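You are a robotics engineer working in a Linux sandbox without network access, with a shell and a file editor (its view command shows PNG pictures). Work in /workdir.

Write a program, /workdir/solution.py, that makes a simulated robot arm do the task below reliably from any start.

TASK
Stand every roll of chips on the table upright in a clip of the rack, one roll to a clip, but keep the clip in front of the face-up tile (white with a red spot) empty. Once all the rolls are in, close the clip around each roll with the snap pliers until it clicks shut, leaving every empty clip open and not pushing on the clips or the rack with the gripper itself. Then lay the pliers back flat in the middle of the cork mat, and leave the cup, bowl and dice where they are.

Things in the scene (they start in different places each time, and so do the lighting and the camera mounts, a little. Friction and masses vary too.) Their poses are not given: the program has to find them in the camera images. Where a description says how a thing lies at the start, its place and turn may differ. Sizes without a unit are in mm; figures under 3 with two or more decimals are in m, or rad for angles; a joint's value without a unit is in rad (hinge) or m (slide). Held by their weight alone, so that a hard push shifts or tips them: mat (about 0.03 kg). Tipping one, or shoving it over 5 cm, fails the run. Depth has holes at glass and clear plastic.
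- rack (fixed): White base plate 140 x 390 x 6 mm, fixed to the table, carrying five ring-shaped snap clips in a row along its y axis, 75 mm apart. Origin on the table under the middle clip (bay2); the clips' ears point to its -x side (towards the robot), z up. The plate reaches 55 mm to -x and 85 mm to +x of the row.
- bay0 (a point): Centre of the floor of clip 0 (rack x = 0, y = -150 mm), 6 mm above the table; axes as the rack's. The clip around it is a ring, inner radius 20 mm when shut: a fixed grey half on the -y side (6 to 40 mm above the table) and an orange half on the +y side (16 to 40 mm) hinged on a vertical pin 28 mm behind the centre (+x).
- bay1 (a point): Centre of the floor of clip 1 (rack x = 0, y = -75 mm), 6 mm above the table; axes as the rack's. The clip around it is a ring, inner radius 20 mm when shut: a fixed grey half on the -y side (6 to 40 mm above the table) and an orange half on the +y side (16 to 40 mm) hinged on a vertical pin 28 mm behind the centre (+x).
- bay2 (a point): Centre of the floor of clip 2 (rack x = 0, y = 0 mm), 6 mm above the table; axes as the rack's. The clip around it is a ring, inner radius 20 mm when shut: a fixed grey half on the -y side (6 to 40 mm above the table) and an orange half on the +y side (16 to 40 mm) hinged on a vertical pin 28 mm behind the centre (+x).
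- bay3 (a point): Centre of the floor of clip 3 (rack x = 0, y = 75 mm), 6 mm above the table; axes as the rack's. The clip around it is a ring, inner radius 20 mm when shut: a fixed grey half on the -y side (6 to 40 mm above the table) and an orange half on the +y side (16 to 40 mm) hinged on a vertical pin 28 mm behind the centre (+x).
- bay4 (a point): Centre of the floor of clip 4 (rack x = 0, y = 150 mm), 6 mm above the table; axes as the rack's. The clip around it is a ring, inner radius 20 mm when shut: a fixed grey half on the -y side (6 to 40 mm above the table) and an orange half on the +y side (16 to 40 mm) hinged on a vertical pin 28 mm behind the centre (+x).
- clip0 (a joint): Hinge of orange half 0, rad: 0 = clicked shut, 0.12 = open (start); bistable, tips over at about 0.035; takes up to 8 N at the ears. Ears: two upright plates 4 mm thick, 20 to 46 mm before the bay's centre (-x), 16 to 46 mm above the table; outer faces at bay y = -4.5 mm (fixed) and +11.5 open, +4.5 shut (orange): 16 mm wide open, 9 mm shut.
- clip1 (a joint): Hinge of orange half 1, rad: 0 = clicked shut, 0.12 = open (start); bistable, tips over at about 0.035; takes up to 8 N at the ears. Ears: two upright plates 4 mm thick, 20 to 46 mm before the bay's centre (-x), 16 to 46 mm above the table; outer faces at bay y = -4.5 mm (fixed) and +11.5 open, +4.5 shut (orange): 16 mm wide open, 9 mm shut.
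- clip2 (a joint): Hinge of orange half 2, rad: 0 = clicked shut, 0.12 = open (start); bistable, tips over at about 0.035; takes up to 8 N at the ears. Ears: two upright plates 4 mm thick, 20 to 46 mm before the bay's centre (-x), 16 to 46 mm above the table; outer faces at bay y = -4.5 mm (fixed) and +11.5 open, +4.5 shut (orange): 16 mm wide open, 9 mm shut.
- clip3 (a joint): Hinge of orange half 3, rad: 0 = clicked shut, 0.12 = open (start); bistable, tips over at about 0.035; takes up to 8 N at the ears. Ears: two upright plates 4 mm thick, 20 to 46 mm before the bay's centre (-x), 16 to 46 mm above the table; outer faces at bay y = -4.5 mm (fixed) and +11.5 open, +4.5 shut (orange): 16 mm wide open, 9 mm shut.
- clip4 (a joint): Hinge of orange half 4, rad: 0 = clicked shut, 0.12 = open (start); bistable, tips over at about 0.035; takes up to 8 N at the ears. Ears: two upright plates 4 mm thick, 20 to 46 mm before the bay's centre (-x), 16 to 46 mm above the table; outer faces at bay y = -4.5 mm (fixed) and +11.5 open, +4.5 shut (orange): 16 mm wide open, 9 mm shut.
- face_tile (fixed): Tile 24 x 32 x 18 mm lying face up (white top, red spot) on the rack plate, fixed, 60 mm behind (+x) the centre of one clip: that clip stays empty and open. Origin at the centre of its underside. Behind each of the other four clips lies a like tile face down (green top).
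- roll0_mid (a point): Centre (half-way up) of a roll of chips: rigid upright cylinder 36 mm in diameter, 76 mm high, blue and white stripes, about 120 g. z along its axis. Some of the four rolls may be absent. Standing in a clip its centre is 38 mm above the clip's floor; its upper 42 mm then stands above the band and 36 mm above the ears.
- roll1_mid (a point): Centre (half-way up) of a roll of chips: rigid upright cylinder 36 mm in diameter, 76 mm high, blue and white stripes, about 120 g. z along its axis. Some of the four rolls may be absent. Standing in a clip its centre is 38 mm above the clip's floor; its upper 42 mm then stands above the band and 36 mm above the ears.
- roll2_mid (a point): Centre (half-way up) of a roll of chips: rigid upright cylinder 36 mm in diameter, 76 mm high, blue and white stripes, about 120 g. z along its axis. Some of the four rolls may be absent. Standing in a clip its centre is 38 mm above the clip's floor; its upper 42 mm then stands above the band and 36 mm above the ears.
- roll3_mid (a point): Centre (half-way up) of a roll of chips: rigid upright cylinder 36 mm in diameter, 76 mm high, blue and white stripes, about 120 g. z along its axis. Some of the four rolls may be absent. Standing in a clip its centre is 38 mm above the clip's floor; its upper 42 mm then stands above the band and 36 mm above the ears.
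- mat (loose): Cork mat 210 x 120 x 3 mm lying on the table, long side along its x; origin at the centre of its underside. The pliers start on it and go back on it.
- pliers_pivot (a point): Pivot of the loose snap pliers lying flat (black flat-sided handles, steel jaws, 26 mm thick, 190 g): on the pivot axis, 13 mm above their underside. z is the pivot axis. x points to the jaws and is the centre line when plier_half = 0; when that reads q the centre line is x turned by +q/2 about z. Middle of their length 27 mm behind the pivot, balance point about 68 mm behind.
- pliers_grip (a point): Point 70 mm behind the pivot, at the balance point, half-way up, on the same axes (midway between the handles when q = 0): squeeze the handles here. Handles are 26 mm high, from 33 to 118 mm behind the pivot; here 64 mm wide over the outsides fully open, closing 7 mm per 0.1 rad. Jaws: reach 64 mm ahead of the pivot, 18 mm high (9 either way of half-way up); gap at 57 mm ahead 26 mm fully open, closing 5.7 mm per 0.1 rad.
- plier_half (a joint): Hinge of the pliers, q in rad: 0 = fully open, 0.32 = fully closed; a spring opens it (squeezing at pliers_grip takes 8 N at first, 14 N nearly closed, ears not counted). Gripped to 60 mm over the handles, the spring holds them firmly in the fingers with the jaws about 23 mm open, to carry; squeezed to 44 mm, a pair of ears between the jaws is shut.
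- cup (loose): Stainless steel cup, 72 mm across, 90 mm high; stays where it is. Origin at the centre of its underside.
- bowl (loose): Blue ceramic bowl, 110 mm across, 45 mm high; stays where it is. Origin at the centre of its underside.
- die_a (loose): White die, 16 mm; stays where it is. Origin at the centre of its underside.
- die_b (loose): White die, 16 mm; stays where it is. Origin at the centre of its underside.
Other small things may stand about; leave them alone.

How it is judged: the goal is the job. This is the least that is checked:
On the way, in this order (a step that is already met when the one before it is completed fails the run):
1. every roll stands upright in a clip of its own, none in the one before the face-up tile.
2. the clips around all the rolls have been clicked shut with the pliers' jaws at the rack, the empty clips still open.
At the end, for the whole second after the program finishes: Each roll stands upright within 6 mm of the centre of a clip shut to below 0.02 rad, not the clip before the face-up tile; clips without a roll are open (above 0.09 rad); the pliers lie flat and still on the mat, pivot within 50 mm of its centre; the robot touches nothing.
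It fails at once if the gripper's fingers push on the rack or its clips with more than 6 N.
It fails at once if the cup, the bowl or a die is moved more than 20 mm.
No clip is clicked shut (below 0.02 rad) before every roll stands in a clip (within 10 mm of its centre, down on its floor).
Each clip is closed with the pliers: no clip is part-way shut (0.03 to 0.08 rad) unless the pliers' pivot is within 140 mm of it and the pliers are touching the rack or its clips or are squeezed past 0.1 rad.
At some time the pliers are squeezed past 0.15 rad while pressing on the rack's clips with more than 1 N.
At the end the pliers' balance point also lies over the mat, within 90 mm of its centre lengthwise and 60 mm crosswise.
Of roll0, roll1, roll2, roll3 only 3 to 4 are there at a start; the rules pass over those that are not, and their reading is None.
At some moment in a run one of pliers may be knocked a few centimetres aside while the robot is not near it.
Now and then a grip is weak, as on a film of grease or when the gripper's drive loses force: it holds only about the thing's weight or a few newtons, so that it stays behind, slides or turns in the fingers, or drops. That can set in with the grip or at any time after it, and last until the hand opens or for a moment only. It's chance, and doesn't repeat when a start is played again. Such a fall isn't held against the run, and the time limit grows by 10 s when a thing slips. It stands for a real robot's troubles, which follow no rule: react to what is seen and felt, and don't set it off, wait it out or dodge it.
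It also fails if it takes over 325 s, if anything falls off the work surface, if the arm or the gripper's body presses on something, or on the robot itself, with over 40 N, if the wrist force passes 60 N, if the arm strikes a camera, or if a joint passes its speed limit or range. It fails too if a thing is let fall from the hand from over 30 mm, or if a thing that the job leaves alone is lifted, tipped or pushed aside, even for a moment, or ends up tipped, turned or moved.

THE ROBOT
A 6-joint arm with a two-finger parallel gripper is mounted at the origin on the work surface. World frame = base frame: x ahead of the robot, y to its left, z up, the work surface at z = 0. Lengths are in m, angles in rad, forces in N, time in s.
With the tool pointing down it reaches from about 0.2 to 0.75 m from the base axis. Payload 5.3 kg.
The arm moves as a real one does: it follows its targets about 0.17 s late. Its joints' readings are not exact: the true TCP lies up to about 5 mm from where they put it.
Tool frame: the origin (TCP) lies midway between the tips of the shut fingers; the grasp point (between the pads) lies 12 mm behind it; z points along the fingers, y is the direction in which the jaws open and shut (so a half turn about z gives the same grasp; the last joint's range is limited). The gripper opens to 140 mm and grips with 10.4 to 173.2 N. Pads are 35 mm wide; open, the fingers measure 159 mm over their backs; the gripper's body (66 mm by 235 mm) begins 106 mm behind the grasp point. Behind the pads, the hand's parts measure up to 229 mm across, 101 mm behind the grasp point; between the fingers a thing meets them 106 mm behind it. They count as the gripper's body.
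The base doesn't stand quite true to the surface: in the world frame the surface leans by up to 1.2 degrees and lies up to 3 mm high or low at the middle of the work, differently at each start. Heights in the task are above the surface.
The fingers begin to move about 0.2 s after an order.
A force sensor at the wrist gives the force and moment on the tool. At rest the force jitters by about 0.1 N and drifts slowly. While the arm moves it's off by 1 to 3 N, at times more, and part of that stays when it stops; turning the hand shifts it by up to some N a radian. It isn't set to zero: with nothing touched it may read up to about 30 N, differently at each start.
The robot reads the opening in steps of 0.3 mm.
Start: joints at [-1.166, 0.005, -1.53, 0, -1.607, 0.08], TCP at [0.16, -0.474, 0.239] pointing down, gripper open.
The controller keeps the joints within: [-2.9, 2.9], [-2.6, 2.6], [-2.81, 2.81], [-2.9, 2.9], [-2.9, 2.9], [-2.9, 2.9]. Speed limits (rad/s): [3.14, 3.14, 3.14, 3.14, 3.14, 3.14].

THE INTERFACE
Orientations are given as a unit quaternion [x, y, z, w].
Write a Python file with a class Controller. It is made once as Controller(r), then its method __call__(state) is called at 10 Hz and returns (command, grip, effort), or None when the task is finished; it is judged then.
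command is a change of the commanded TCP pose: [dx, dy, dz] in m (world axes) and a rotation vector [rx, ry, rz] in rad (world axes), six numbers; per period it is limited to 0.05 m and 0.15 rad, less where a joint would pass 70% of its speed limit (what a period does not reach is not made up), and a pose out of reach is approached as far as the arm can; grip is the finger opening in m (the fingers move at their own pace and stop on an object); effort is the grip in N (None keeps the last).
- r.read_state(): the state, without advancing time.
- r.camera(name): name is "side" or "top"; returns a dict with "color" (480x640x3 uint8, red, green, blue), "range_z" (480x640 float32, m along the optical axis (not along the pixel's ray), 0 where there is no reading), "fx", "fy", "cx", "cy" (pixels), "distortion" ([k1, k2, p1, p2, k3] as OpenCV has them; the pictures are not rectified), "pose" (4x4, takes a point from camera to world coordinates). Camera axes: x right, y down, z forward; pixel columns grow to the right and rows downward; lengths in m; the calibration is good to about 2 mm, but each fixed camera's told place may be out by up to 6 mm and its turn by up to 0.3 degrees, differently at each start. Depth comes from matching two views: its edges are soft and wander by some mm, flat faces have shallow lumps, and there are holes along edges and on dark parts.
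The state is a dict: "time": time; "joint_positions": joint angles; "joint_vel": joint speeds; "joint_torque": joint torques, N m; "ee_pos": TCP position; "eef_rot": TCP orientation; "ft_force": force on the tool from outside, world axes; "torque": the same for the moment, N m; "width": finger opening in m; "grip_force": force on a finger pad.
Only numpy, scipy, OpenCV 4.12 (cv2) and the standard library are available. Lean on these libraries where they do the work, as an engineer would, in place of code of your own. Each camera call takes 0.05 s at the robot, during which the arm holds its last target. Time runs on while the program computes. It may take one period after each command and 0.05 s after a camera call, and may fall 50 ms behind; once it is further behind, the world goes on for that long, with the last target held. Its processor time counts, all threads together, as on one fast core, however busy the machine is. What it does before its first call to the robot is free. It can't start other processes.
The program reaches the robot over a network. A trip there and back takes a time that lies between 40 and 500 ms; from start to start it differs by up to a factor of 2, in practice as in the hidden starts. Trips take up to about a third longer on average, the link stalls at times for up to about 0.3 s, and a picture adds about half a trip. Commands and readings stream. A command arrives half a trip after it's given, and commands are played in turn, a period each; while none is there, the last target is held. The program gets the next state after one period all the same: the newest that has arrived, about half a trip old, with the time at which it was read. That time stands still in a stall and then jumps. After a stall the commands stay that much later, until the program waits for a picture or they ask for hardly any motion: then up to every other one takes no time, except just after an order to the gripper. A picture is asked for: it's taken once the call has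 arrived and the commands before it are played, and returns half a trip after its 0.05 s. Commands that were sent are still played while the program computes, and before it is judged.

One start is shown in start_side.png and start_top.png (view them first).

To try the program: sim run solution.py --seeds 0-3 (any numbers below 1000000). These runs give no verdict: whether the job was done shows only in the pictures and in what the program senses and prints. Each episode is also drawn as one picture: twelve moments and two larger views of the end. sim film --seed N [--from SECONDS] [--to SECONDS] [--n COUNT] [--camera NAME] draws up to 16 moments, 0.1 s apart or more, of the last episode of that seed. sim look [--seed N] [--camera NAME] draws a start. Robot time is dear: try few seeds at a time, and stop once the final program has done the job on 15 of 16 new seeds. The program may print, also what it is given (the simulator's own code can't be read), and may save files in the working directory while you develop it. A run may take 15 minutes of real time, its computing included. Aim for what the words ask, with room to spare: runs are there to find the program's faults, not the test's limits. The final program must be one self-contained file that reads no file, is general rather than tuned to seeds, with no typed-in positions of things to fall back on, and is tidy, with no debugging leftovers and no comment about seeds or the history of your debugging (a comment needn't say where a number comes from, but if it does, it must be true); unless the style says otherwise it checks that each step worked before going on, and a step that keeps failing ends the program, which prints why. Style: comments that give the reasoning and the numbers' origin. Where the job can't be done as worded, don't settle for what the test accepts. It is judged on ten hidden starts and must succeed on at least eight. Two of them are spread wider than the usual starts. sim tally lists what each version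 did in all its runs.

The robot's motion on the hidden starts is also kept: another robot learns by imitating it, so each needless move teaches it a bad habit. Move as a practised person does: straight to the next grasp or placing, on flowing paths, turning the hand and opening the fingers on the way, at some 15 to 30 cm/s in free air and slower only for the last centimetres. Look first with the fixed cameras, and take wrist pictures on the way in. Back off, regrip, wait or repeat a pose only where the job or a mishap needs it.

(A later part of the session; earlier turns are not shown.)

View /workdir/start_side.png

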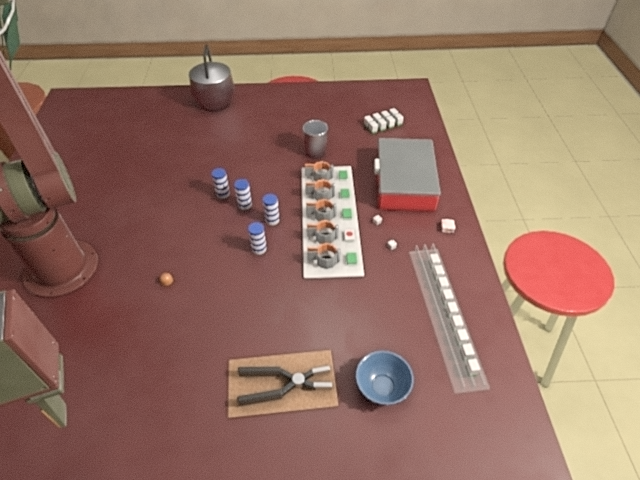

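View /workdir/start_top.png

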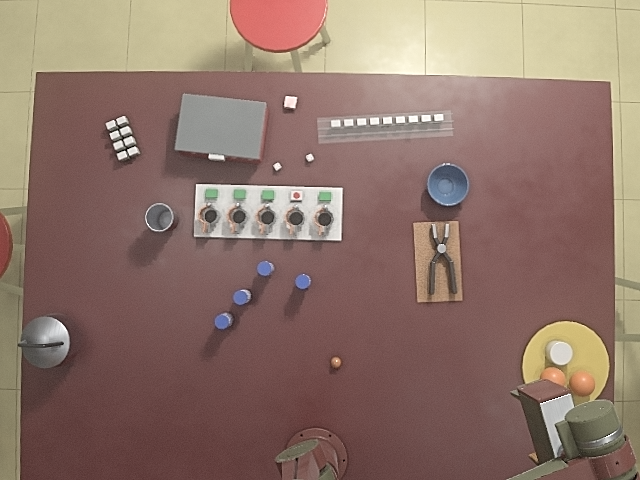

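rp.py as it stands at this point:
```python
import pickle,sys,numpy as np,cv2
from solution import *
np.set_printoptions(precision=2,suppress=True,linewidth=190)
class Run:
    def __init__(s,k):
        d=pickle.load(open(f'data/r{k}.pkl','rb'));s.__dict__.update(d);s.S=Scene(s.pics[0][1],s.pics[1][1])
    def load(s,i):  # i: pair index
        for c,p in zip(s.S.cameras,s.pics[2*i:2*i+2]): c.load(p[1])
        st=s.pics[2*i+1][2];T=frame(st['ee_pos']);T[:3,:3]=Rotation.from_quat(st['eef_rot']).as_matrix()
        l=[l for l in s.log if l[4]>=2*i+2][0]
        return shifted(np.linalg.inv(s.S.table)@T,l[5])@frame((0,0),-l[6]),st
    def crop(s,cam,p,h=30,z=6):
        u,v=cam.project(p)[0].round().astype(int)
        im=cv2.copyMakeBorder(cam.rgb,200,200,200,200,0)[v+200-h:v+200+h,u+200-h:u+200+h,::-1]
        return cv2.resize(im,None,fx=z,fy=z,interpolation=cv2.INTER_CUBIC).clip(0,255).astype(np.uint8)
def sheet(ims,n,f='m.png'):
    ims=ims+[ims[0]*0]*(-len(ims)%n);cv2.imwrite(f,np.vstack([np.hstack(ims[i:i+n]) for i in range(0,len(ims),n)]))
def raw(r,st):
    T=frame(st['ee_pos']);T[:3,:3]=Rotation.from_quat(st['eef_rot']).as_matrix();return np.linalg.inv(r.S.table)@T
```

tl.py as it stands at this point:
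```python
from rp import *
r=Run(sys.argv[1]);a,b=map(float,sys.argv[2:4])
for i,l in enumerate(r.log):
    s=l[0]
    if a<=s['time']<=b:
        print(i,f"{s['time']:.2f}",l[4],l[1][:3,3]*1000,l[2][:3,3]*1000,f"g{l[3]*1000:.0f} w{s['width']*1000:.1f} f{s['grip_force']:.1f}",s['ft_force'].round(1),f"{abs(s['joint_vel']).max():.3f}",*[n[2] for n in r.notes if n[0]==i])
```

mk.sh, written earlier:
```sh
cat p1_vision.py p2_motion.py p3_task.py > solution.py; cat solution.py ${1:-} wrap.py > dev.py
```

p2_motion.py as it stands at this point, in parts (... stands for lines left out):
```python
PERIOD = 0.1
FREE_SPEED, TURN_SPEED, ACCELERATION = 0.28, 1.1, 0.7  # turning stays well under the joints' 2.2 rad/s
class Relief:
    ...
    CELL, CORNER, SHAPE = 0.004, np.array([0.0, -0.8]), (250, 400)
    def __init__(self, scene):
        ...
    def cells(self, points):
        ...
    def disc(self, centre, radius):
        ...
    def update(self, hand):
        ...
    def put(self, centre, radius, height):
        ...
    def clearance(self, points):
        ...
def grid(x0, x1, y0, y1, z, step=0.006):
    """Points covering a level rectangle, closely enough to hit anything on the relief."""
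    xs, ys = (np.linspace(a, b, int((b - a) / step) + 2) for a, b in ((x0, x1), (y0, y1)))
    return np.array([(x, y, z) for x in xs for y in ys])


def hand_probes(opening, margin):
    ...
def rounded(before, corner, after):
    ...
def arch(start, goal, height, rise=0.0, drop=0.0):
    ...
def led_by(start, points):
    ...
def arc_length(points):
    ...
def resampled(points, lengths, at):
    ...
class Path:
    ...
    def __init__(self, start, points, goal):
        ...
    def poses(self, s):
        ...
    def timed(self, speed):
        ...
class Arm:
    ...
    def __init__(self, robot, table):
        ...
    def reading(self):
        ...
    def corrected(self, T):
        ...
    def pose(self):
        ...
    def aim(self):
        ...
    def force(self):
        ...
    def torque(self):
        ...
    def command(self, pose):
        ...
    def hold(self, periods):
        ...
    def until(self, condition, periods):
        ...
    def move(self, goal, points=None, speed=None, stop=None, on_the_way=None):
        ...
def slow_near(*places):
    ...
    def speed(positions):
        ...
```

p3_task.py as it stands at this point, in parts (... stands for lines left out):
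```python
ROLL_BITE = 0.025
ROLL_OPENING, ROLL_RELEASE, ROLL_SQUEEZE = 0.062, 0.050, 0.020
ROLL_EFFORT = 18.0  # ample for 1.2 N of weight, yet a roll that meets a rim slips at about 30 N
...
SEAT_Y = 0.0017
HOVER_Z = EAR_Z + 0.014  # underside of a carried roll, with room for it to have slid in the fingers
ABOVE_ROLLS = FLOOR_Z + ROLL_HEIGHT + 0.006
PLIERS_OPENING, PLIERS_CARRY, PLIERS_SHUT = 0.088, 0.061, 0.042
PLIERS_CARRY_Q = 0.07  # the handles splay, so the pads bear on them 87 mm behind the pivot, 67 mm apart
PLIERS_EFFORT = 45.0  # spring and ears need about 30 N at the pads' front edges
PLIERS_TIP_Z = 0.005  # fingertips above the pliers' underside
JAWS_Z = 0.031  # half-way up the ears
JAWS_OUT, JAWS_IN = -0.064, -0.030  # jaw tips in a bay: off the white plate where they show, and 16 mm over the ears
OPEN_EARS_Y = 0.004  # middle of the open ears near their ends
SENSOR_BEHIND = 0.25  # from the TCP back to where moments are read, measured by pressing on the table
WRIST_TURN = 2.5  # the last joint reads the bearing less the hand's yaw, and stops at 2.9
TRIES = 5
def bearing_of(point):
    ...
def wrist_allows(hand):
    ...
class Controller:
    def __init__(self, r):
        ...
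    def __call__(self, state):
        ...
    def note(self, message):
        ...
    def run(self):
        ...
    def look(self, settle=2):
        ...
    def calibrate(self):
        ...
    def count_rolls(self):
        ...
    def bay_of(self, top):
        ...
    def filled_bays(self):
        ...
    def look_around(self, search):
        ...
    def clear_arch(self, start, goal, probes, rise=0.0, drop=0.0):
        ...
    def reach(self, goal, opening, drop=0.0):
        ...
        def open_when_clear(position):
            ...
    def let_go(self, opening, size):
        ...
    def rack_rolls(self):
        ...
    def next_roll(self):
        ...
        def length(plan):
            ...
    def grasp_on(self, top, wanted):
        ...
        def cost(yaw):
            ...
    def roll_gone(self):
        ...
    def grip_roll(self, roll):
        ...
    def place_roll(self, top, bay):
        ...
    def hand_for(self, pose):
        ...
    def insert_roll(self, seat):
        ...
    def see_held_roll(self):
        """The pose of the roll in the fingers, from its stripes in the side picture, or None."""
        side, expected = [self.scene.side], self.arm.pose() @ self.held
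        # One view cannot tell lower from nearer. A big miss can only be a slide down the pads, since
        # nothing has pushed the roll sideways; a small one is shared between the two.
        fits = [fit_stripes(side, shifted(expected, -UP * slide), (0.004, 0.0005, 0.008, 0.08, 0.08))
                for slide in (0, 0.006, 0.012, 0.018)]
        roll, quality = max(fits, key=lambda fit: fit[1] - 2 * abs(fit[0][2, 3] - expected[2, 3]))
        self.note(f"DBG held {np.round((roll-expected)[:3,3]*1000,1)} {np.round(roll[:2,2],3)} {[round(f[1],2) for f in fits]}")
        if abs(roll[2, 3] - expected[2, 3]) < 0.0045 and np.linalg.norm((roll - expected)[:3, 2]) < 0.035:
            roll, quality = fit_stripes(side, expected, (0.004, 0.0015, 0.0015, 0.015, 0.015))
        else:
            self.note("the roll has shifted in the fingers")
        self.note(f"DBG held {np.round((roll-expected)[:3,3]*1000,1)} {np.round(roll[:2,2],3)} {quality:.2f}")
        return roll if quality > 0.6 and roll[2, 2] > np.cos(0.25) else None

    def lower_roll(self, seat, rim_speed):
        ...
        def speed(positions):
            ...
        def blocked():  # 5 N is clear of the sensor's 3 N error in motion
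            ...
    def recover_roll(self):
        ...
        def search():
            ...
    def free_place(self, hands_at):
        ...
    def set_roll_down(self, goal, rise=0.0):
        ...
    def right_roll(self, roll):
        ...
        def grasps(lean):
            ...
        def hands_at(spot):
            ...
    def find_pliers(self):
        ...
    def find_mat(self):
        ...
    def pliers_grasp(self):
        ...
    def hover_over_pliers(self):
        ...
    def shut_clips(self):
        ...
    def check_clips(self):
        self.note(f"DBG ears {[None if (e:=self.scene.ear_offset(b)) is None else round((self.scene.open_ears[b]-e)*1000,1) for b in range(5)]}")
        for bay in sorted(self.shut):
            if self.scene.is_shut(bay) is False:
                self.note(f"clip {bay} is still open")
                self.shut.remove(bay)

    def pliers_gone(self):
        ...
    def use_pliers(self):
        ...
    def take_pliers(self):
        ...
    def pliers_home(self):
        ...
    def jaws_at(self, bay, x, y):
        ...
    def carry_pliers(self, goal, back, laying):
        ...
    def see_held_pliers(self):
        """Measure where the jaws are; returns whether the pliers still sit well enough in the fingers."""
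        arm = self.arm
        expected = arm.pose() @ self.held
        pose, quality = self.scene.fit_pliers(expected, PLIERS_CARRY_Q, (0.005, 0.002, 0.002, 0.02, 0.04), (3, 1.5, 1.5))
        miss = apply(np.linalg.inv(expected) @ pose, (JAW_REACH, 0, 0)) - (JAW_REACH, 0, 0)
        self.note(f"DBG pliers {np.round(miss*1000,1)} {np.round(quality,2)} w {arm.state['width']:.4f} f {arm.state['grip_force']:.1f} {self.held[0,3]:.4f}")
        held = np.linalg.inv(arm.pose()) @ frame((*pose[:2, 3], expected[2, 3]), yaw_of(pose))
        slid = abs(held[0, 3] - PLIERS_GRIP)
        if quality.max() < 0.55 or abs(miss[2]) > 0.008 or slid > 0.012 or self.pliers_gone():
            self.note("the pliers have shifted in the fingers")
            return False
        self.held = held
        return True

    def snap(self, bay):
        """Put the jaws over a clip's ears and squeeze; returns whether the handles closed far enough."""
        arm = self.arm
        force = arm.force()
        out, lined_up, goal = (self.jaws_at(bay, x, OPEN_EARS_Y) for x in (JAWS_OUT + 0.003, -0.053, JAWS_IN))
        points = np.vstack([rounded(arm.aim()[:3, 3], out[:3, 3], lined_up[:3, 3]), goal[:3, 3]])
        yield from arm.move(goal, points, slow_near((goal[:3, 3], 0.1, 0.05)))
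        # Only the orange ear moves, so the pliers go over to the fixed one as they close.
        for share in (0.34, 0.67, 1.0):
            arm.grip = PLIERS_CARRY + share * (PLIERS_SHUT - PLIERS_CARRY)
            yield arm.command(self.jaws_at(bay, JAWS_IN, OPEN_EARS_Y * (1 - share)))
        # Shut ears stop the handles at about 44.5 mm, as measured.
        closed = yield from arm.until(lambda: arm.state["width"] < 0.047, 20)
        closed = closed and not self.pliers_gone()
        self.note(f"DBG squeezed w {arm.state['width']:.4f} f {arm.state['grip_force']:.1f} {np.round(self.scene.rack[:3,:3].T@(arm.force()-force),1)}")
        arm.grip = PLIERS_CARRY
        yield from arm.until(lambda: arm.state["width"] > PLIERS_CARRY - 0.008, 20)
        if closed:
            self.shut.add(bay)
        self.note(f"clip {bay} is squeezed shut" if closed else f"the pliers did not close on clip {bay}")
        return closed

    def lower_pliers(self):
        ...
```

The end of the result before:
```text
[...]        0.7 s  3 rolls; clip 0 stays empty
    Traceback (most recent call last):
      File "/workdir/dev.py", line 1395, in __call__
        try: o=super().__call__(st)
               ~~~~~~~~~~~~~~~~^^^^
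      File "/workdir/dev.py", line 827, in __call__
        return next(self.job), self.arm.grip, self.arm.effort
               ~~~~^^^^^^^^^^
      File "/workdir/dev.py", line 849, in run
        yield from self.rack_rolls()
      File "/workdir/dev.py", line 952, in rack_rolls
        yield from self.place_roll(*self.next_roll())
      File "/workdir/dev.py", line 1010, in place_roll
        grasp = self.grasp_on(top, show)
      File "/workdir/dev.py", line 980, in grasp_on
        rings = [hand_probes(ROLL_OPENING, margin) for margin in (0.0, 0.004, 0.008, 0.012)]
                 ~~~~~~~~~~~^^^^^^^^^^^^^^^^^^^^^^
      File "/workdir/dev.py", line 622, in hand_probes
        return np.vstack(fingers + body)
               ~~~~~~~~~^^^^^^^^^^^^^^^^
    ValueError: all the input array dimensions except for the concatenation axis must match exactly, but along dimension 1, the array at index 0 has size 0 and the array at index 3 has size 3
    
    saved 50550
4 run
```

```bash
cd /workdir; python3 - <<'E'
s=open('p2_motion.py').read()
s=s.replace("int((b - a) / step) + 2","int(abs(b - a) / step) + 2").replace("    return np.array([(x, y, z) for x in xs for y in ys])","    return np.stack(np.meshgrid(xs, ys, [z]), -1).reshape(-1, 3)")
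open('p2_motion.py','w').write(s)
E
sh mk.sh; sim run dev.py --seeds 1
```

```text
seed 1: ran (50.05 s, 0.53 s of it while the program computed)
  peaks (forces smoothed over 0.04 s; joint_speed as a share of its limit): {'wrist_N': 10.07, 'joint_speed': 0.37}
  printed:
       0.7 s  3 rolls; clip 1 stays empty
       8.5 s  DBG held [ 3.4  0.1 -0.4] [-0.016 -0.   ] [np.float64(0.92), np.float64(0.92), np.float64(0.81), np.float64(0.81)]
       8.5 s  DBG held [ 2.6 -0.2 -0.2] [-0.002  0.001] 0.92
      10.7 s  a roll stands in clip 3
      15.9 s  DBG held [ 1.4  0.6 -1.5] [ 0.015 -0.01 ] [np.float64(0.98), np.float64(0.98), np.float64(0.92), np.float64(0.92)]
      15.9 s  DBG held [ 2.1 -0.6 -0.7] [ 0.002 -0.001] 0.98
      18.0 s  a roll stands in clip 4
      22.6 s  DBG held [ 2.1 -0.2 -0.9] [-0.01   0.003] [np.float64(0.95), np.float64(0.95), np.float64(0.78), np.float64(0.76)]
      22.6 s  DBG held [ 1.6 -0.5 -0.4] [-0.001  0.001] 0.95
      24.7 s  a roll stands in clip 2
      28.8 s  DBG ears [np.float64(-0.1), np.float64(0.0), np.float64(-0.2), np.float64(-0.3), np.float64(-0.2)]
      28.8 s  DBG off middle 0.0032 set()
      33.2 s  DBG ears [np.float64(-0.2), np.float64(-0.1), np.float64(-0.1), np.float64(-0.3), np.float64(-0.2)]
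      33.2 s  DBG pliers [ 4.2 -0.7  0. ] [0.97 0.79] w 0.0612 f 7.5 0.0700
      34.7 s  DBG squeezed w 0.0443 f 39.2 [-6.  -7.1  0.1]
      35.3 s  clip 2 is squeezed shut
      37.2 s  DBG ears [np.float64(0.0), np.float64(-0.3), np.float64(7.5), np.float64(-0.4), np.float64(-0.1)]
      37.2 s  DBG pliers [ 1.4 -2.  -0.6] [0.96 0.88] w 0.0612 f 7.4 0.0742
      38.8 s  DBG squeezed w 0.0437 f 45.9 [-7.6 -5.6  0.6]
      39.4 s  clip 3 is squeezed shut
      41.3 s  DBG ears [np.float64(0.0), np.float64(0.3), np.float64(7.4), np.float64(7.2), np.float64(-0.5)]
      41.3 s  DBG pliers [ 0.8 -0.7 -1.5] [0.88 0.68] w 0.0612 f 7.4 0.0756
      42.9 s  DBG squeezed w 0.0464 f 18.9 [-2.3 -5.8 -0.6]
      43.5 s  clip 4 is squeezed shut
      48.6 s  DBG ears [np.float64(-0.1), np.float64(0.0), np.float64(7.5), np.float64(7.7), np.float64(7.1)]
      48.6 s  DBG off middle 0.0052 {2, 3, 4}
    Done.
    saved 51215
seed 1 drawn, picture: /workdir/pics/film_16_1.png
1 run
```

```bash
cd /workdir; python3 - <<'E'
s=open('p3_task.py').read()
s=s.replace('''        for share in (0.34, 0.67, 1.0):
            arm.grip = PLIERS_CARRY + share * (PLIERS_SHUT - PLIERS_CARRY)
            yield arm.command(self.jaws_at(bay, JAWS_IN, OPEN_EARS_Y * (1 - share)))''','''        for over, squeezed in ((0.5, 0.2), (1.0, 0.45), (1.0, 0.7), (1.0, 1.0)):
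            arm.grip = PLIERS_CARRY + squeezed * (PLIERS_SHUT - PLIERS_CARRY)
            yield arm.command(self.jaws_at(bay, JAWS_IN, OPEN_EARS_Y * (1 - over)))''').replace("slid > 0.012","slid > 0.015")
s=s.replace("[round(f[1],2) for f in fits]","np.round([f[1] for f in fits],2)").replace("else round((self.scene.open_ears[b]-e)*1000,1)","else round(float(self.scene.open_ears[b]-e)*1000,1)")
open('p3_task.py','w').write(s)
E
sh mk.sh; sim run dev.py --seeds 3-6
```

```text
seed 3: ran (62.24 s, 0.72 s of it while the program computed)
  peaks (forces smoothed over 0.04 s; joint_speed as a share of its limit): {'wrist_N': 28.07, 'joint_speed': 0.37}
  printed:
       0.7 s  4 rolls; clip 0 stays empty
       9.1 s  DBG held [-0.1 -0.1 -1.7] [-0.004  0.003] [1.   0.98 0.9  0.92]
       9.1 s  DBG held [-0.3 -0.8 -0.9] [-0.     0.002] 1.00
      11.2 s  a roll stands in clip 4
      17.0 s  DBG held [ 0.1 -0.3  0.8] [-0.009  0.006] [0.95 0.95 0.83 0.83]
      17.0 s  DBG held [-0.4  0.4  0.4] [-0.001  0.002] 0.95
      19.2 s  a roll stands in clip 3
      23.5 s  DBG held [-1.1 -0.2 -0.8] [-0.002  0.005] [0.92 0.92 0.76 0.76]
      23.5 s  DBG held [-1.2 -0.4 -0.3] [-0.     0.003] 0.92
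      25.6 s  a roll stands in clip 2
      30.1 s  DBG held [-1.7 -0.2  0.1] [-0.004  0.004] [0.9  0.9  0.71 0.71]
      30.1 s  DBG held [-1.9 -0.   0. ] [0.    0.002] 0.90
      32.2 s  a roll stands in clip 1
      35.8 s  DBG ears [-0.1, -0.1, -0.4, -0.4, 0.1]
      35.8 s  DBG off middle 0.0111 set()
      40.5 s  DBG ears [-0.1, -0.2, -0.4, -0.5, 0.0]
      40.5 s  DBG pliers [ 3.6  1.2 -4.7] [1.   0.61] w 0.0612 f 7.5 0.0700
      42.2 s  DBG squeezed w 0.0450 f 44.7 [-7.  -4.2  0.5]
      42.6 s  clip 1 is squeezed shut
      44.5 s  DBG ears [-0.1, 7.0, -0.5, -0.5, 0.0]
      44.5 s  DBG pliers [-8.5  0.3 -1.4] [1.   0.64] w 0.0612 f 8.1 0.0737
      46.4 s  DBG squeezed w 0.0453 f 44.7 [-7.4 -3.9  1. ]
      46.9 s  clip 2 is squeezed shut
      48.8 s  DBG ears [-0.1, 7.0, 7.3, -0.5, -0.1]
      48.8 s  DBG pliers [-0.3  0.6 -2.6] [0.99 0.64] w 0.0612 f 8.1 0.0652
      50.5 s  DBG squeezed w 0.0453 f 44.6 [-1.  -2.3  0.7]
      51.0 s  clip 3 is squeezed shut
      52.8 s  DBG ears [-0.1, 7.0, 7.3, 6.7, -0.0]
      52.8 s  DBG pliers [ 0.5  0.5 -2.5] [0.94 0.62] w 0.0612 f 8.1 0.0649
      54.5 s  DBG squeezed w 0.0453 f 44.5 [-1.8 -3.1  1.4]
      55.1 s  clip 4 is squeezed shut
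      60.7 s  DBG ears [-0.2, 7.0, 7.4, 6.7, 7.3]
      60.7 s  DBG off middle 0.0041 {1, 2, 3, 4}
    Done.
    saved 47785
seed 4: ran (50.04 s, 0.59 s of it while the program computed)
  peaks (forces smoothed over 0.04 s; joint_speed as a share of its limit): {'wrist_N': 12.88, 'joint_speed': 0.32}
  printed:
       0.7 s  3 rolls; clip 0 stays empty
       8.4 s  DBG held [ 1.3  0.  -0.4] [-0.008  0.002] [0.95 0.95 0.86 0.86]
       8.4 s  DBG held [ 0.9 -0.2 -0.2] [-0.     0.002] 0.95
      10.5 s  a roll stands in clip 3
      15.7 s  DBG held [ 1.6 -0.5 -1.4] [-0.002  0.009] [0.97 0.97 0.89 0.87]
      15.7 s  DBG held [ 1.4 -0.8 -0.7] [0.003 0.003] 0.97
      17.8 s  a roll stands in clip 4
      22.6 s  DBG held [ 0.3 -0.7 -1.3] [0.009 0.013] [0.95 0.95 0.37 0.84]
      22.6 s  DBG held [ 0.5 -0.8 -0.6] [0.004 0.004] 0.95
      24.7 s  a roll stands in clip 2
      28.1 s  DBG ears [-0.0, 0.1, 0.1, -0.2, -0.4]
      28.1 s  DBG off middle 0.0117 set()
      32.7 s  DBG ears [0.0, 0.0, -0.1, -0.1, -0.4]
      32.7 s  DBG pliers [ 2.6 -0.4 -0.3] [0.97 0.78] w 0.0612 f 7.7 0.0700
      34.5 s  DBG squeezed w 0.0445 f 45.2 [-6.7 -7.7  0.1]
      35.2 s  clip 2 is squeezed shut
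      37.1 s  DBG ears [0.0, 0.1, 7.3, -0.2, -0.5]
      37.1 s  DBG pliers [ 1.7  0.6 -1.7] [0.93 0.75] w 0.0612 f 7.7 0.0726
      38.8 s  DBG squeezed w 0.0448 f 39.6 [-7.7 -5.7  0.6]
      39.4 s  clip 3 is squeezed shut
      41.2 s  DBG ears [0.1, 0.1, 7.6, 7.7, -0.4]
      41.2 s  DBG pliers [ 0.6  0.5 -1.9] [0.81 0.75] w 0.0612 f 7.6 0.0743
      43.0 s  DBG squeezed w 0.0443 f 45.0 [-11.1  -5.3  -0.2]
      43.4 s  clip 4 is squeezed shut
      48.6 s  DBG ears [-0.0, 0.2, 7.6, 7.5, 7.4]
      48.6 s  DBG off middle 0.0044 {2, 3, 4}
    Done.
    saved 50550
seed 5: ran (62.03 s, 0.68 s of it while the program computed)
  peaks (forces smoothed over 0.04 s; joint_speed as a share of its limit): {'wrist_N': 7.71, 'joint_speed': 0.37}
  printed:
       0.9 s  4 rolls; clip 1 stays empty
       8.9 s  DBG held [ 2.4  0.4 -0. ] [ 0.002 -0.005] [0.95 0.95 0.86 0.86]
       8.9 s  DBG held [ 2.4  0.  -0. ] [ 0. -0.] 0.97
      11.1 s  a roll stands in clip 3
      15.7 s  DBG held [ 1.5  1.2 -1.3] [ 0.017 -0.019] [0.97 0.97 0.86 0.86]
      15.7 s  DBG held [ 2.2 -0.4 -0.7] [ 0.001 -0.002] 0.97
      17.8 s  a roll stands in clip 4
      23.2 s  DBG held [ 1.   0.4 -2. ] [ 0.013 -0.005] [0.95 0.95 0.68 0.87]
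      23.2 s  DBG held [ 1.5 -0.9 -0.9] [0.001 0.   ] 0.95
      25.2 s  a roll stands in clip 2
      29.9 s  DBG held [ 0.1  0.4 -0.6] [ 0.007 -0.008] [0.9  0.9  0.71 0.7 ]
      29.9 s  DBG held [ 0.2 -0.1 -0.2] [ 0.003 -0.003] 0.90
      32.2 s  a roll stands in clip 0
      35.6 s  DBG ears [-0.1, -0.2, 0.0, -0.2, -0.1]
      35.6 s  DBG off middle 0.0159 set()
      40.0 s  DBG ears [-0.1, -0.2, -0.0, -0.3, -0.1]
      40.0 s  DBG pliers [ 2.8  0.7 -4.3] [0.97 0.51] w 0.0612 f 7.6 0.0700
      41.6 s  DBG squeezed w 0.0443 f 45.5 [-6.1 -6.6 -0.7]
      42.1 s  clip 0 is squeezed shut
      44.4 s  DBG ears [7.7, -0.1, -0.1, -0.2, -0.1]
      44.4 s  DBG pliers [ 0.1 -0.3 -4. ] [0.9 0.6] w 0.0612 f 7.6 0.0728
      46.1 s  DBG squeezed w 0.0443 f 44.7 [-1.8 -4.8  0.3]
      46.6 s  clip 2 is squeezed shut
      48.5 s  DBG ears [7.7, -0.1, 7.6, -0.1, -0.0]
      48.5 s  DBG pliers [ 0.9  2.7 -4.4] [0.93 0.64] w 0.0612 f 7.6 0.0730
      50.2 s  DBG squeezed w 0.0443 f 44.8 [-1.9 -1.5  0.3]
      50.8 s  clip 3 is squeezed shut
      52.7 s  DBG ears [7.7, -0.1, 7.6, 7.5, -0.0]
      52.7 s  DBG pliers [ 1.4  2.8 -5.6] [0.97 0.68] w 0.0612 f 7.6 0.0739
      54.4 s  DBG squeezed w 0.0443 f 44.7 [-1.1  0.1  1.1]
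      55.1 s  clip 4 is squeezed shut
      60.6 s  DBG ears [7.6, -0.2, 7.6, 7.5, 7.4]
      60.6 s  DBG off middle 0.0052 {0, 2, 3, 4}
    Done.
    saved 49600
seed 6: ran (71.33 s, 0.72 s of it while the program computed)
  peaks (forces smoothed over 0.04 s; joint_speed as a share of its limit): {'wrist_N': 12.01, 'joint_speed': 0.38}
  printed:
       0.8 s  4 rolls; clip 0 stays empty
       9.4 s  DBG held [ 1.1 -0.6 -0.3] [-0.007  0.011] [0.94 0.94 0.9  0.9 ]
       9.4 s  DBG held [ 0.7 -0.3 -0.2] [-0.001  0.002] 0.94
      11.6 s  a roll stands in clip 3
      15.5 s  the roll is not in the fingers
      22.5 s  DBG held [0.8 0.8 0.4] [ 0.01  -0.011] [1.  1.  0.9 0.9]
      22.5 s  DBG held [1.1 0.4 0.2] [ 0.004 -0.   ] 1.00
      24.7 s  a roll stands in clip 4
      30.5 s  DBG held [-0.3  0.1 -0.7] [ 0.015 -0.   ] [0.98 0.98 0.92 0.92]
      30.5 s  DBG held [ 0.3 -0.3 -0.3] [0.003 0.001] 0.98
      32.8 s  a roll stands in clip 2
      37.4 s  DBG held [0.1 0.  1.1] [0. 0.] [0.97 0.97 0.86 0.86]
      37.4 s  DBG held [0.2 0.6 0.5] [-0. -0.] 0.98
      39.6 s  a roll stands in clip 1
      43.6 s  DBG ears [-0.1, -0.3, -0.0, -0.1, 0.0]
      43.6 s  DBG off middle 0.0062 set()
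      48.6 s  DBG ears [0.1, -0.6, -0.0, -0.2, 0.0]
      48.6 s  DBG pliers [ 5.2 -0.5 -2.2] [0.96 0.68] w 0.0612 f 7.6 0.0700
      50.2 s  DBG squeezed w 0.0453 f 23.2 [-1.  -5.2 -0.6]
      50.8 s  clip 1 is squeezed shut
      52.9 s  DBG ears [0.0, 7.0, -0.1, -0.8, 0.4]
      52.9 s  DBG pliers [ 0.1  1.1 -3.3] [0.9  0.79] w 0.0612 f 7.5 0.0752
      54.6 s  DBG squeezed w 0.0450 f 30.1 [-3.9 -5.3  1. ]
      55.2 s  clip 2 is squeezed shut
      57.3 s  DBG ears [0.0, 7.2, 7.6, -0.8, -0.2]
      57.3 s  DBG pliers [ 0.6  1.  -3.4] [0.89 0.76] w 0.0612 f 7.5 0.0754
      59.1 s  DBG squeezed w 0.0440 f 44.8 [-3.  -4.4  0.4]
      59.7 s  clip 3 is squeezed shut
      61.8 s  DBG ears [0.0, 7.3, 7.7, 6.6, -0.6]
      61.8 s  DBG pliers [ 0.7  1.1 -4.3] [0.99 0.71] w 0.0612 f 7.5 0.0760
      63.5 s  DBG squeezed w 0.0466 f 19.4 [-0.7 -5.1 -0.4]
      64.1 s  clip 4 is squeezed shut
      69.9 s  DBG ears [-0.0, 7.3, 7.7, 7.0, 6.4]
      69.9 s  DBG off middle 0.0047 {1, 2, 3, 4}
    Done.
    saved 54546
seed 3 drawn, picture: /workdir/pics/film_20_3.png
seed 4 drawn, picture: /workdir/pics/film_20_4.png
seed 5 drawn, picture: /workdir/pics/film_20_5.png
seed 6 drawn, picture: /workdir/pics/film_20_6.png
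4 run
```

```bash
cd /workdir; cat > ev.py <<'E'
from rp import *
for k in sys.argv[1:]:
    r=Run(k);F=np.array([l[0]['ft_force'] for l in r.log]);d=np.linalg.norm(F-ndimage.median_filter(F,(31,1)),axis=1)
    print(k,[(round(r.log[i][0]['time'],1),int(d[i]),int(r.log[i][2][2,3]*1000)) for i in range(1,len(d)-1) if d[i]>6.5 and d[i]>=d[max(0,i-4):i+5].max()])
    for i in range(2,len(r.pics)//2):
        T,st=r.load(i)
        if st['width']>.08:
            o=[]
            for t in r.S.standing_rolls():
                T,q=fit_stripes([r.S.side],frame(t-UP*.076),(.001,.001,1e-5,1e-5,1e-5))
                p=apply(np.linalg.inv(r.S.rack),t);b=np.argmin(abs(BAY_Y-p[1]));o.append((p[:2]-(0,BAY_Y[b]))*1000)
            print('   seats',*o);break
E
python3 ev.py 51215 47785 50550 49600 54546; python3 tl.py 47785 40.4 44.5
```

View /workdir/pics/film_20_3.png

```text
51215 [(34.7, 9, 23), (38.8, 9, 23), (43.1, 9, 23)]
   seats [-2.04  0.23] [-0.97  2.7 ] [-0.84  1.05]
47785 [(41.9, 26, 19), (46.4, 8, 23)]
   seats [ 1.56 -0.07] [-0.17  0.58] [1.95 1.38] [2.12 0.89]
50550 [(34.5, 9, 23), (38.8, 11, 23), (43.1, 12, 23)]
   seats [1.43 1.2 ] [-0.72  0.93] [-0.44 -0.51]
49600 [(41.6, 8, 23)]
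   seats [-1.02  0.61] [-1.05 -0.48] [-0.5   0.55] [-1.02 -0.69]
54546 [(50.6, 10, 23), (54.7, 11, 23), (63.9, 6, 22)]
   seats [-0.12  0.48] [1.15 1.17] [ 1.16 -1.17] [-0.28  0.25]
350 40.66 16 [429.13 -34.88  23.55] [423.79 -34.85  24.13] g61 w61.2 f7.5 [ 7.3 -0.1 -1.4] 0.001
351 40.77 16 [433.96 -35.55  23.55] [423.85 -34.85  24.11] g61 w61.2 f7.5 [ 6.8 -0.3 -1.4] 0.002
352 40.87 16 [438.77 -36.22  23.55] [423.7  -34.8   23.81] g61 w61.2 f7.5 [ 7.   0.  -1.1] 0.018
353 40.97 16 [443.58 -36.9   23.55] [423.22 -34.84  22.8 ] g61 w61.2 f7.5 [ 7.3 -0.1 -1. ] 0.042
354 41.06 16 [448.41 -37.58  23.55] [422.92 -34.81  21.08] g61 w61.2 f7.5 [ 5.6 -0.  -2.3] 0.086
355 41.17 16 [452.36 -38.13  23.55] [428.23 -34.71  21.67] g61 w61.2 f7.5 [ 7.1 -0.2 -1.6] 0.125
356 41.27 16 [453.89 -38.34  23.55] [434.29 -34.58  22.68] g61 w61.2 f7.5 [ 7.3 -0.3 -1. ] 0.122
357 41.37 16 [453.61 -40.33  23.55] [438.18 -34.78  22.78] g57 w61.2 f10.9 [-10.9   5.1  -0.2] 0.125
358 41.47 16 [453.33 -42.31  23.55] [440.01 -35.54  20.83] g52 w61.2 f11.4 [-13.1   3.7  -1.2] 0.123
359 41.58 16 [453.33 -42.31  23.55] [443.62 -36.12  20.21] g48 w61.2 f12.1 [-14.1   5.   -0.8] 0.093
360 41.67 16 [453.33 -42.31  23.55] [445.89 -36.56  19.96] g42 w61.2 f12.6 [-15.4   5.   -1.5] 0.055
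361 41.76 16 [453.33 -42.31  23.55] [446.82 -37.48  19.79] g42 w61.2 f13.0 [-16.7   4.9  -1. ] 0.032
362 41.88 16 [453.33 -42.31  23.55] [446.52 -38.98  19.47] g42 w58.0 f15.7 [-19.1   9.   -1. ] 0.025
363 41.96 16 [453.33 -42.31  23.55] [450.43 -40.53  21.57] g42 w54.1 f18.5 [ 5.6 -2.3 -0.1] 0.047
364 42.06 16 [453.33 -42.31  23.55] [452.04 -41.42  22.71] g42 w49.3 f16.0 [ 5.8 -2.2 -1.4] 0.018
365 42.17 16 [453.33 -42.31  23.55] [452.18 -42.43  22.95] g61 w45.0 f44.7 [-0.4 -3.2 -1.2] 0.008 DBG squeezed w 0.0450 f 44.7 [-7.  -4.2  0.5]
366 42.24 16 [453.33 -42.31  23.55] [452.15 -42.59  22.95] g61 w45.0 f44.8 [-0.4 -2.7 -1.7] 0.003
367 42.36 16 [453.33 -42.31  23.55] [452.18 -42.65  22.97] g61 w45.0 f44.8 [ 0.  -2.1 -1.7] 0.002
368 42.46 16 [453.33 -42.31  23.55] [452.18 -42.65  22.96] g61 w45.0 f44.8 [ 0.1 -2.1 -1.8] 0.002
369 42.53 16 [453.33 -42.31  23.55] [452.18 -42.69  22.98] g61 w45.0 f44.8 [ 0.  -2.1 -1.6] 0.001
370 42.64 16 [451.69 -42.07  23.55] [453.06 -42.67  23.25] g61 w53.5 f11.7 [ 6.8 -0.4 -1.3] 0.018 clip 1 is squeezed shut
371 42.74 16 [445.22 -41.17  23.55] [453.51 -42.64  23.44] g61 w60.2 f8.2 [ 7.2  0.3 -1.7] 0.001
372 42.86 16 [434.52 -39.66  23.55] [453.57 -42.61  23.47] g61 w61.2 f8.1 [ 7.   0.2 -1.7] 0.001
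373 42.92 16 [424.67 -33.7   23.55] [453.52 -42.64  23.44] g61 w61.2 f8.1 [ 6.9  0.1 -1.8] 0.001
374 43.07 16 [422.32 -19.35  23.55] [453.55 -42.62  23.55] g61 w61.2 f8.1 [ 5.7 -0.1 -3.2] 0.025
375 43.17 16 [424.98   0.26  23.55] [452.13 -42.62  25.31] g61 w61.2 f8.1 [ 8.9  0.1 -0.5] 0.161
376 43.26 16 [427.66  19.34  23.55] [445.5  -42.65  25.18] g61 w61.2 f8.1 [ 8.1 -1.3 -1.4] 0.238
377 43.35 16 [429.5   32.45  23.55] [436.65 -40.26  24.8 ] g61 w61.2 f8.1 [ 6.  -1.6 -2.2] 0.253
378 43.46 16 [430.43  39.01  23.55] [429.34 -30.76  24.54] g61 w61.2 f8.1 [ 5.3 -2.2 -1.1] 0.296
379 43.58 16 [430.66  40.66  23.55] [427.76 -12.74  24.54] g61 w61.2 f8.1 [ 7.3 -0.7 -0.9] 0.415
380 43.65 16 [430.66  40.66  23.55] [427.86   0.76  24.5 ] g61 w61.2 f8.1 [ 8.4 -0.3 -0.9] 0.423
381 43.77 16 [430.66  40.66  23.55] [427.34  20.7   24.17] g61 w61.2 f8.1 [ 6.5  0.7 -1.7] 0.312
382 43.86 18 [432.05  40.53  23.54] [430.75  40.38  23.93] g61 w61.2 f8.1 [ 6.8  1.2 -1.6] 0.211 DBG ears [-0.1, 7.0, -0.5, -0.5, 0.0] DBG pliers [-8.5  0.3 -1.4] [1.   0.64] w 0.0612 f 8.1 0.0737
```

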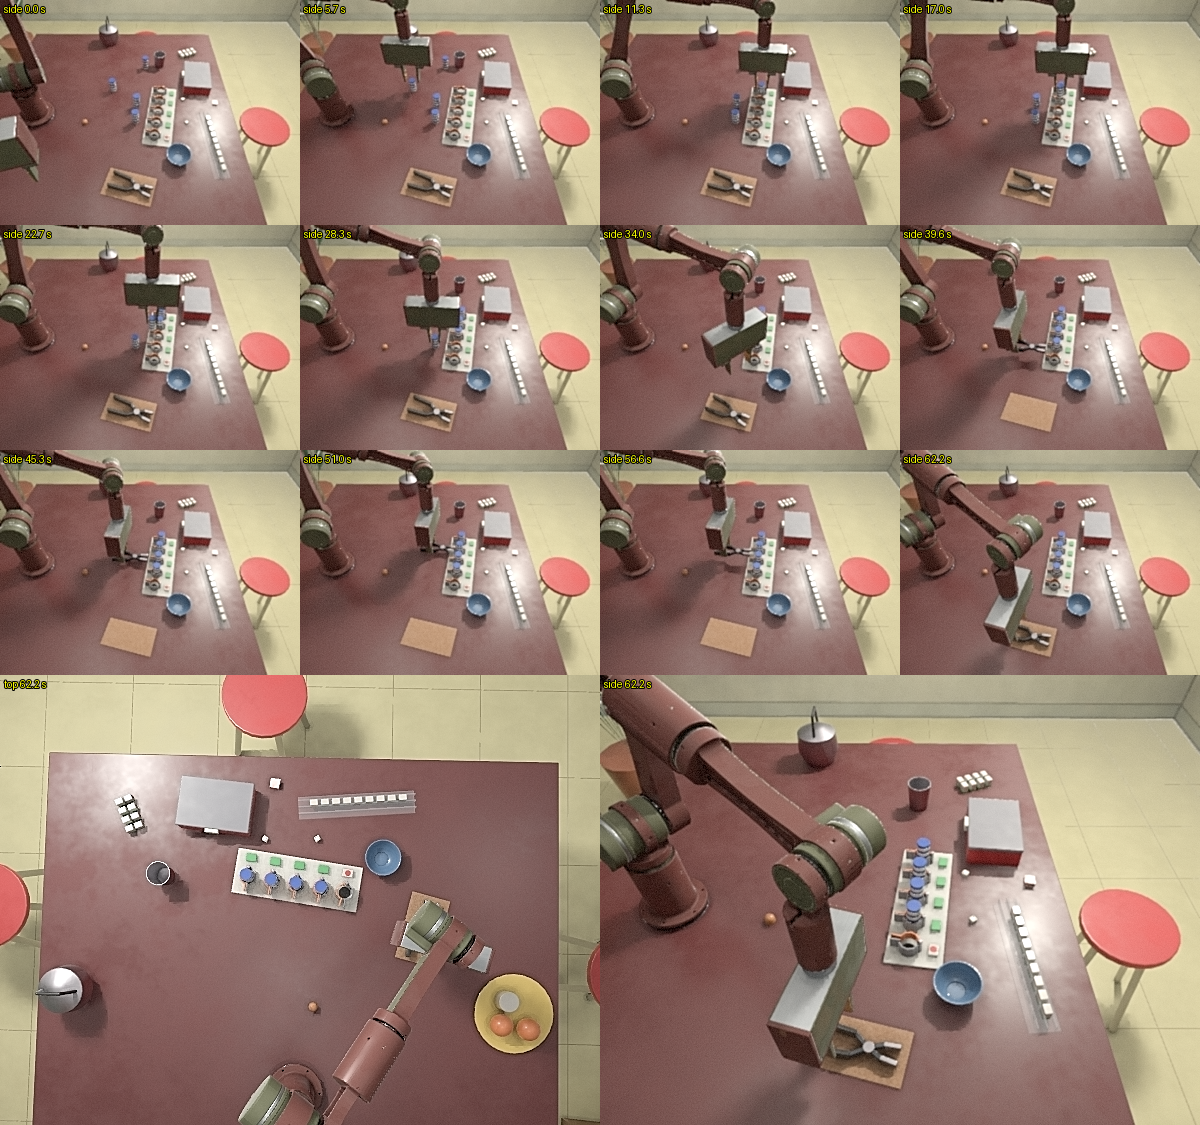

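```bash
cd /workdir; cat > b6.py <<'E'
from rp import *
for k in sys.argv[1:]:
    r=Run(k);S=r.S;Ri=np.linalg.inv(S.rack);print(k,'yaw',round(yaw_of(S.rack),2))
    for c in S.cameras[:1]:
        o=[]
        for b in range(5):
            x,f,_=fit_edges([(c,-c.green,circle(.017,0,30))],lambda x:frame(S.in_bay(b,x[0],x[1],.006))@np.diag([1+x[2],1+x[2],1,1]),(.003,.003,.1),(2,1.5));o.append(x*[1000,1000,17])
        print('  floors',*o)
    # tracking error at the rim
    for n in r.notes:
        if 'stands in' in n[2]:
            L=r.log[n[0]-22:n[0]+1];end=L[-2][1][:3,3];j=np.argmin([abs(l[2][2,3]-end[2]-.034) for l in L])
            print('  rim',(Ri[:3,:3]@(L[j][2][:3,3]-end))[:2]*1000,'end',(Ri[:3,:3]@(L[-1][2][:3,3]-end))*1000,n[2][-6:])
    for i in range(2,len(r.pics)//2):
        T,st=r.load(i)
        if st['width']>.08:
            for t in S.standing_rolls():
                b=np.argmin(abs(BAY_Y-apply(Ri,t)[1]));f=lambda p:(apply(Ri,p)[:2]-(0,BAY_Y[b]))*1000
                T,q=fit_stripes([S.side],frame(t-UP*.076),(.003,.003,1e-5,1e-5,1e-5))
                print('  ',b,'top',f(fit_roll_top([S.top],t,(.003,.003,1e-5))[0]),'stripes',f(T[:3,3]),round(q,2))
            break
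    for i in range(2,len(r.pics)//2):
        T,st=r.load(i)
        if .058<st['width']<.0615:
            ex=T@frame((0,0),roll=np.pi)@frame((.074,0,.008));o=[]
            for cams in ([S.top],[S.side],[S.top,S.side]):
                keep=S.cameras;S.cameras=cams;p,q=S.fit_pliers(ex,.07,(.005,.003,.002 if len(cams)>1 else 1e-5,.02,.04 if len(cams)>1 else 1e-5),(3,1.5,1.5));S.cameras=keep
                o.append((apply(np.linalg.inv(ex)@p,(.064,0,0))-(.064,0,0))*1000)
            print('   pl',*o)
E
python3 b6.py 51215 47785 50550 49600 54546
```

```text
51215 yaw 0.24
  floors [ 0.41 -0.15  0.37] [ 0.5  -0.35  0.12] [ 0.56 -0.43  0.22] [ 0.56 -0.54 -0.2 ] [ 0.76 -0.09 -0.43]
  rim [-0.1  -0.37] end [ 0.03 -0.03  0.66] clip 3
  rim [ 0.25 -0.7 ] end [ 0.02 -0.16  0.79] clip 4
  rim [-0.21 -0.9 ] end [-0.01 -1.05  0.94] clip 2
   2 top [-1.89  0.14] stripes [-0.73  0.49] 0.75
   3 top [-0.56  3.53] stripes [-0.76  1.99] 0.73
   4 top [-0.55  1.7 ] stripes [-0.91  0.72] 0.62
   pl [-0.11 -0.71  0.  ] [ 0.58 -1.42 -0.  ] [ 0.19 -0.68 -0.69]
   pl [ 1.78 -2.85  0.  ] [ 1.1  -3.89 -0.  ] [ 1.54 -2.75 -1.44]
   pl [ 2.17 -3.57 -0.  ] [ 2.4  -5.76 -0.  ] [ 2.3  -3.31 -2.66]
47785 yaw -0.14
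  floors [-0.33 -0.4   0.44] [-0.34 -0.32  0.26] [-0.33 -0.45  0.29] [-0.   -0.4   0.19] [ 0.21 -0.21 -0.19]
  rim [ 0.3  -0.64] end [ 0.37 -0.41  0.77] clip 4
  rim [ 0.09 -0.28] end [0.05 0.06 0.64] clip 3
  rim [ 0.21 -0.28] end [ 0.2  -0.12  0.84] clip 2
  rim [0.42 0.03] end [ 0.21 -0.07  0.82] clip 1
   4 top [1.27 0.45] stripes [1.34 0.38] 0.67
   3 top [-0.39  1.12] stripes [-1.07  0.12] 0.62
   2 top [1.98 1.77] stripes [1.08 1.33] 0.73
   1 top [1.31 0.23] stripes [1.53 0.93] 0.63
   pl [0.02 1.38 0.  ] [ 0.6 -3.1 -0. ] [-0.33  1.26 -5.32]
   pl [-8.79  1.22  0.  ] [-7.46 -0.77 -0.  ] [-8.82  1.29 -2.1 ]
   pl [-9.16  1.53  0.  ] [-7.46 -1.46 -0.  ] [-9.02  1.75 -3.21]
   pl [-8.6  1.8  0. ] [-7.33 -1.33 -0.  ] [-8.64  2.16 -3.11]
50550 yaw 0.04
  floors [ 0.73 -0.37  0.53] [ 0.37 -0.03  0.23] [ 0.46 -0.06  0.33] [ 0.44 -0.34  0.49] [0.63 0.04 0.05]
  rim [ 0.26 -0.25] end [0.07 0.26 0.75] clip 3
  rim [ 0.55 -1.25] end [ 0.55 -1.4   0.92] clip 4
  rim [ 0.3  -1.02] end [ 0.26 -0.48  0.86] clip 2
   3 top [1.17 1.12] stripes [0.65 1.88] 0.63
   2 top [-0.61  0.21] stripes [-0.94  0.93] 0.7
   4 top [-0.42 -1.39] stripes [-0.84 -0.5 ] 0.62
   pl [-1.77 -0.5   0.  ] [-0.05 -1.47 -0.  ] [-1.41 -0.41 -0.91]
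   pl [ 0.34 -0.1   0.  ] [ 0.67 -2.25 -0.  ] [ 0.3   0.   -2.33]
   pl [ 0.76 -0.02  0.  ] [ 1.76 -2.33 -0.  ] [ 0.87  0.18 -2.4 ]
49600 yaw 0.03
  floors [0.5  0.12 0.27] [0.26 0.07 0.01] [ 0.4   0.26 -0.12] [ 0.53  0.74 -0.39] [ 0.6   1.46 -0.48]
  rim [ 0.35 -0.08] end [ 0.27 -0.62  0.85] clip 3
  rim [-0.14  0.61] end [ 0.16 -0.25  0.87] clip 4
  rim [ 0.09 -0.78] end [ 0.06 -0.06  0.83] clip 2
  rim [ 0.22 -0.81] end [ 0.27 -0.38  0.85] clip 0
   0 top [-0.34  0.33] stripes [-0.31  1.05] 0.7
   2 top [-0.95 -0.89] stripes [-0.5   0.19] 0.67
   4 top [-0.07  0.75] stripes [-0.33  0.11] 0.51
   3 top [-1.11 -1.6 ] stripes [-0.37  0.41] 0.57
   pl [-0.79  0.84  0.  ] [-1.96 -3.3  -0.  ] [-1.19  0.67 -4.79]
   pl [-0.96  0.12  0.  ] [-0.51 -3.96 -0.  ] [-1.06  0.32 -4.6 ]
   pl [-0.13  2.55  0.  ] [ 0.58 -2.3  -0.  ] [-0.15  3.06 -5.12]
   pl [1.7  4.83 0.  ] [ 1.57 -1.65 -0.  ] [ 1.22  5.7  -6.27]
54546 yaw -0.15
  floors [0.32 0.67 0.19] [0.38 0.3  0.41] [0.42 0.11 0.34] [0.48 0.53 0.1 ] [ 0.47  1.01 -0.44]
  rim [ 0.32 -0.76] end [ 0.53 -0.9   0.93] clip 3
  rim [ 0.79 -1.14] end [ 0.1  -0.08  0.72] clip 4
  rim [ 0.24 -0.83] end [ 0.34 -0.54  0.73] clip 2
  rim [ 0.08 -0.3 ] end [ 0.43 -0.87  0.89] clip 1
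   4 top [0.36 0.27] stripes [-0.65  0.97] 0.6
   3 top [1.   1.65] stripes [0.23 0.16] 0.6
   2 top [ 1.31 -1.09] stripes [ 0.51 -1.06] 0.65
   1 top [0.12 0.67] stripes [ 0.05 -0.5 ] 0.73
   pl [ 1.58 -0.61 -0.  ] [ 1.29 -3.12 -0.  ] [ 1.3  -0.46 -2.89]
   pl [1.38 0.09 0.  ] [ 2.7  -3.51 -0.  ] [ 1.25  0.44 -4.08]
   pl [2.   0.54 0.  ] [ 3.19 -3.13 -0.  ] [ 1.9  0.9 -3.7]
   pl [2.96 1.33 0.  ] [ 3.81 -3.64 -0.  ] [ 2.64  2.22 -5.13]
```

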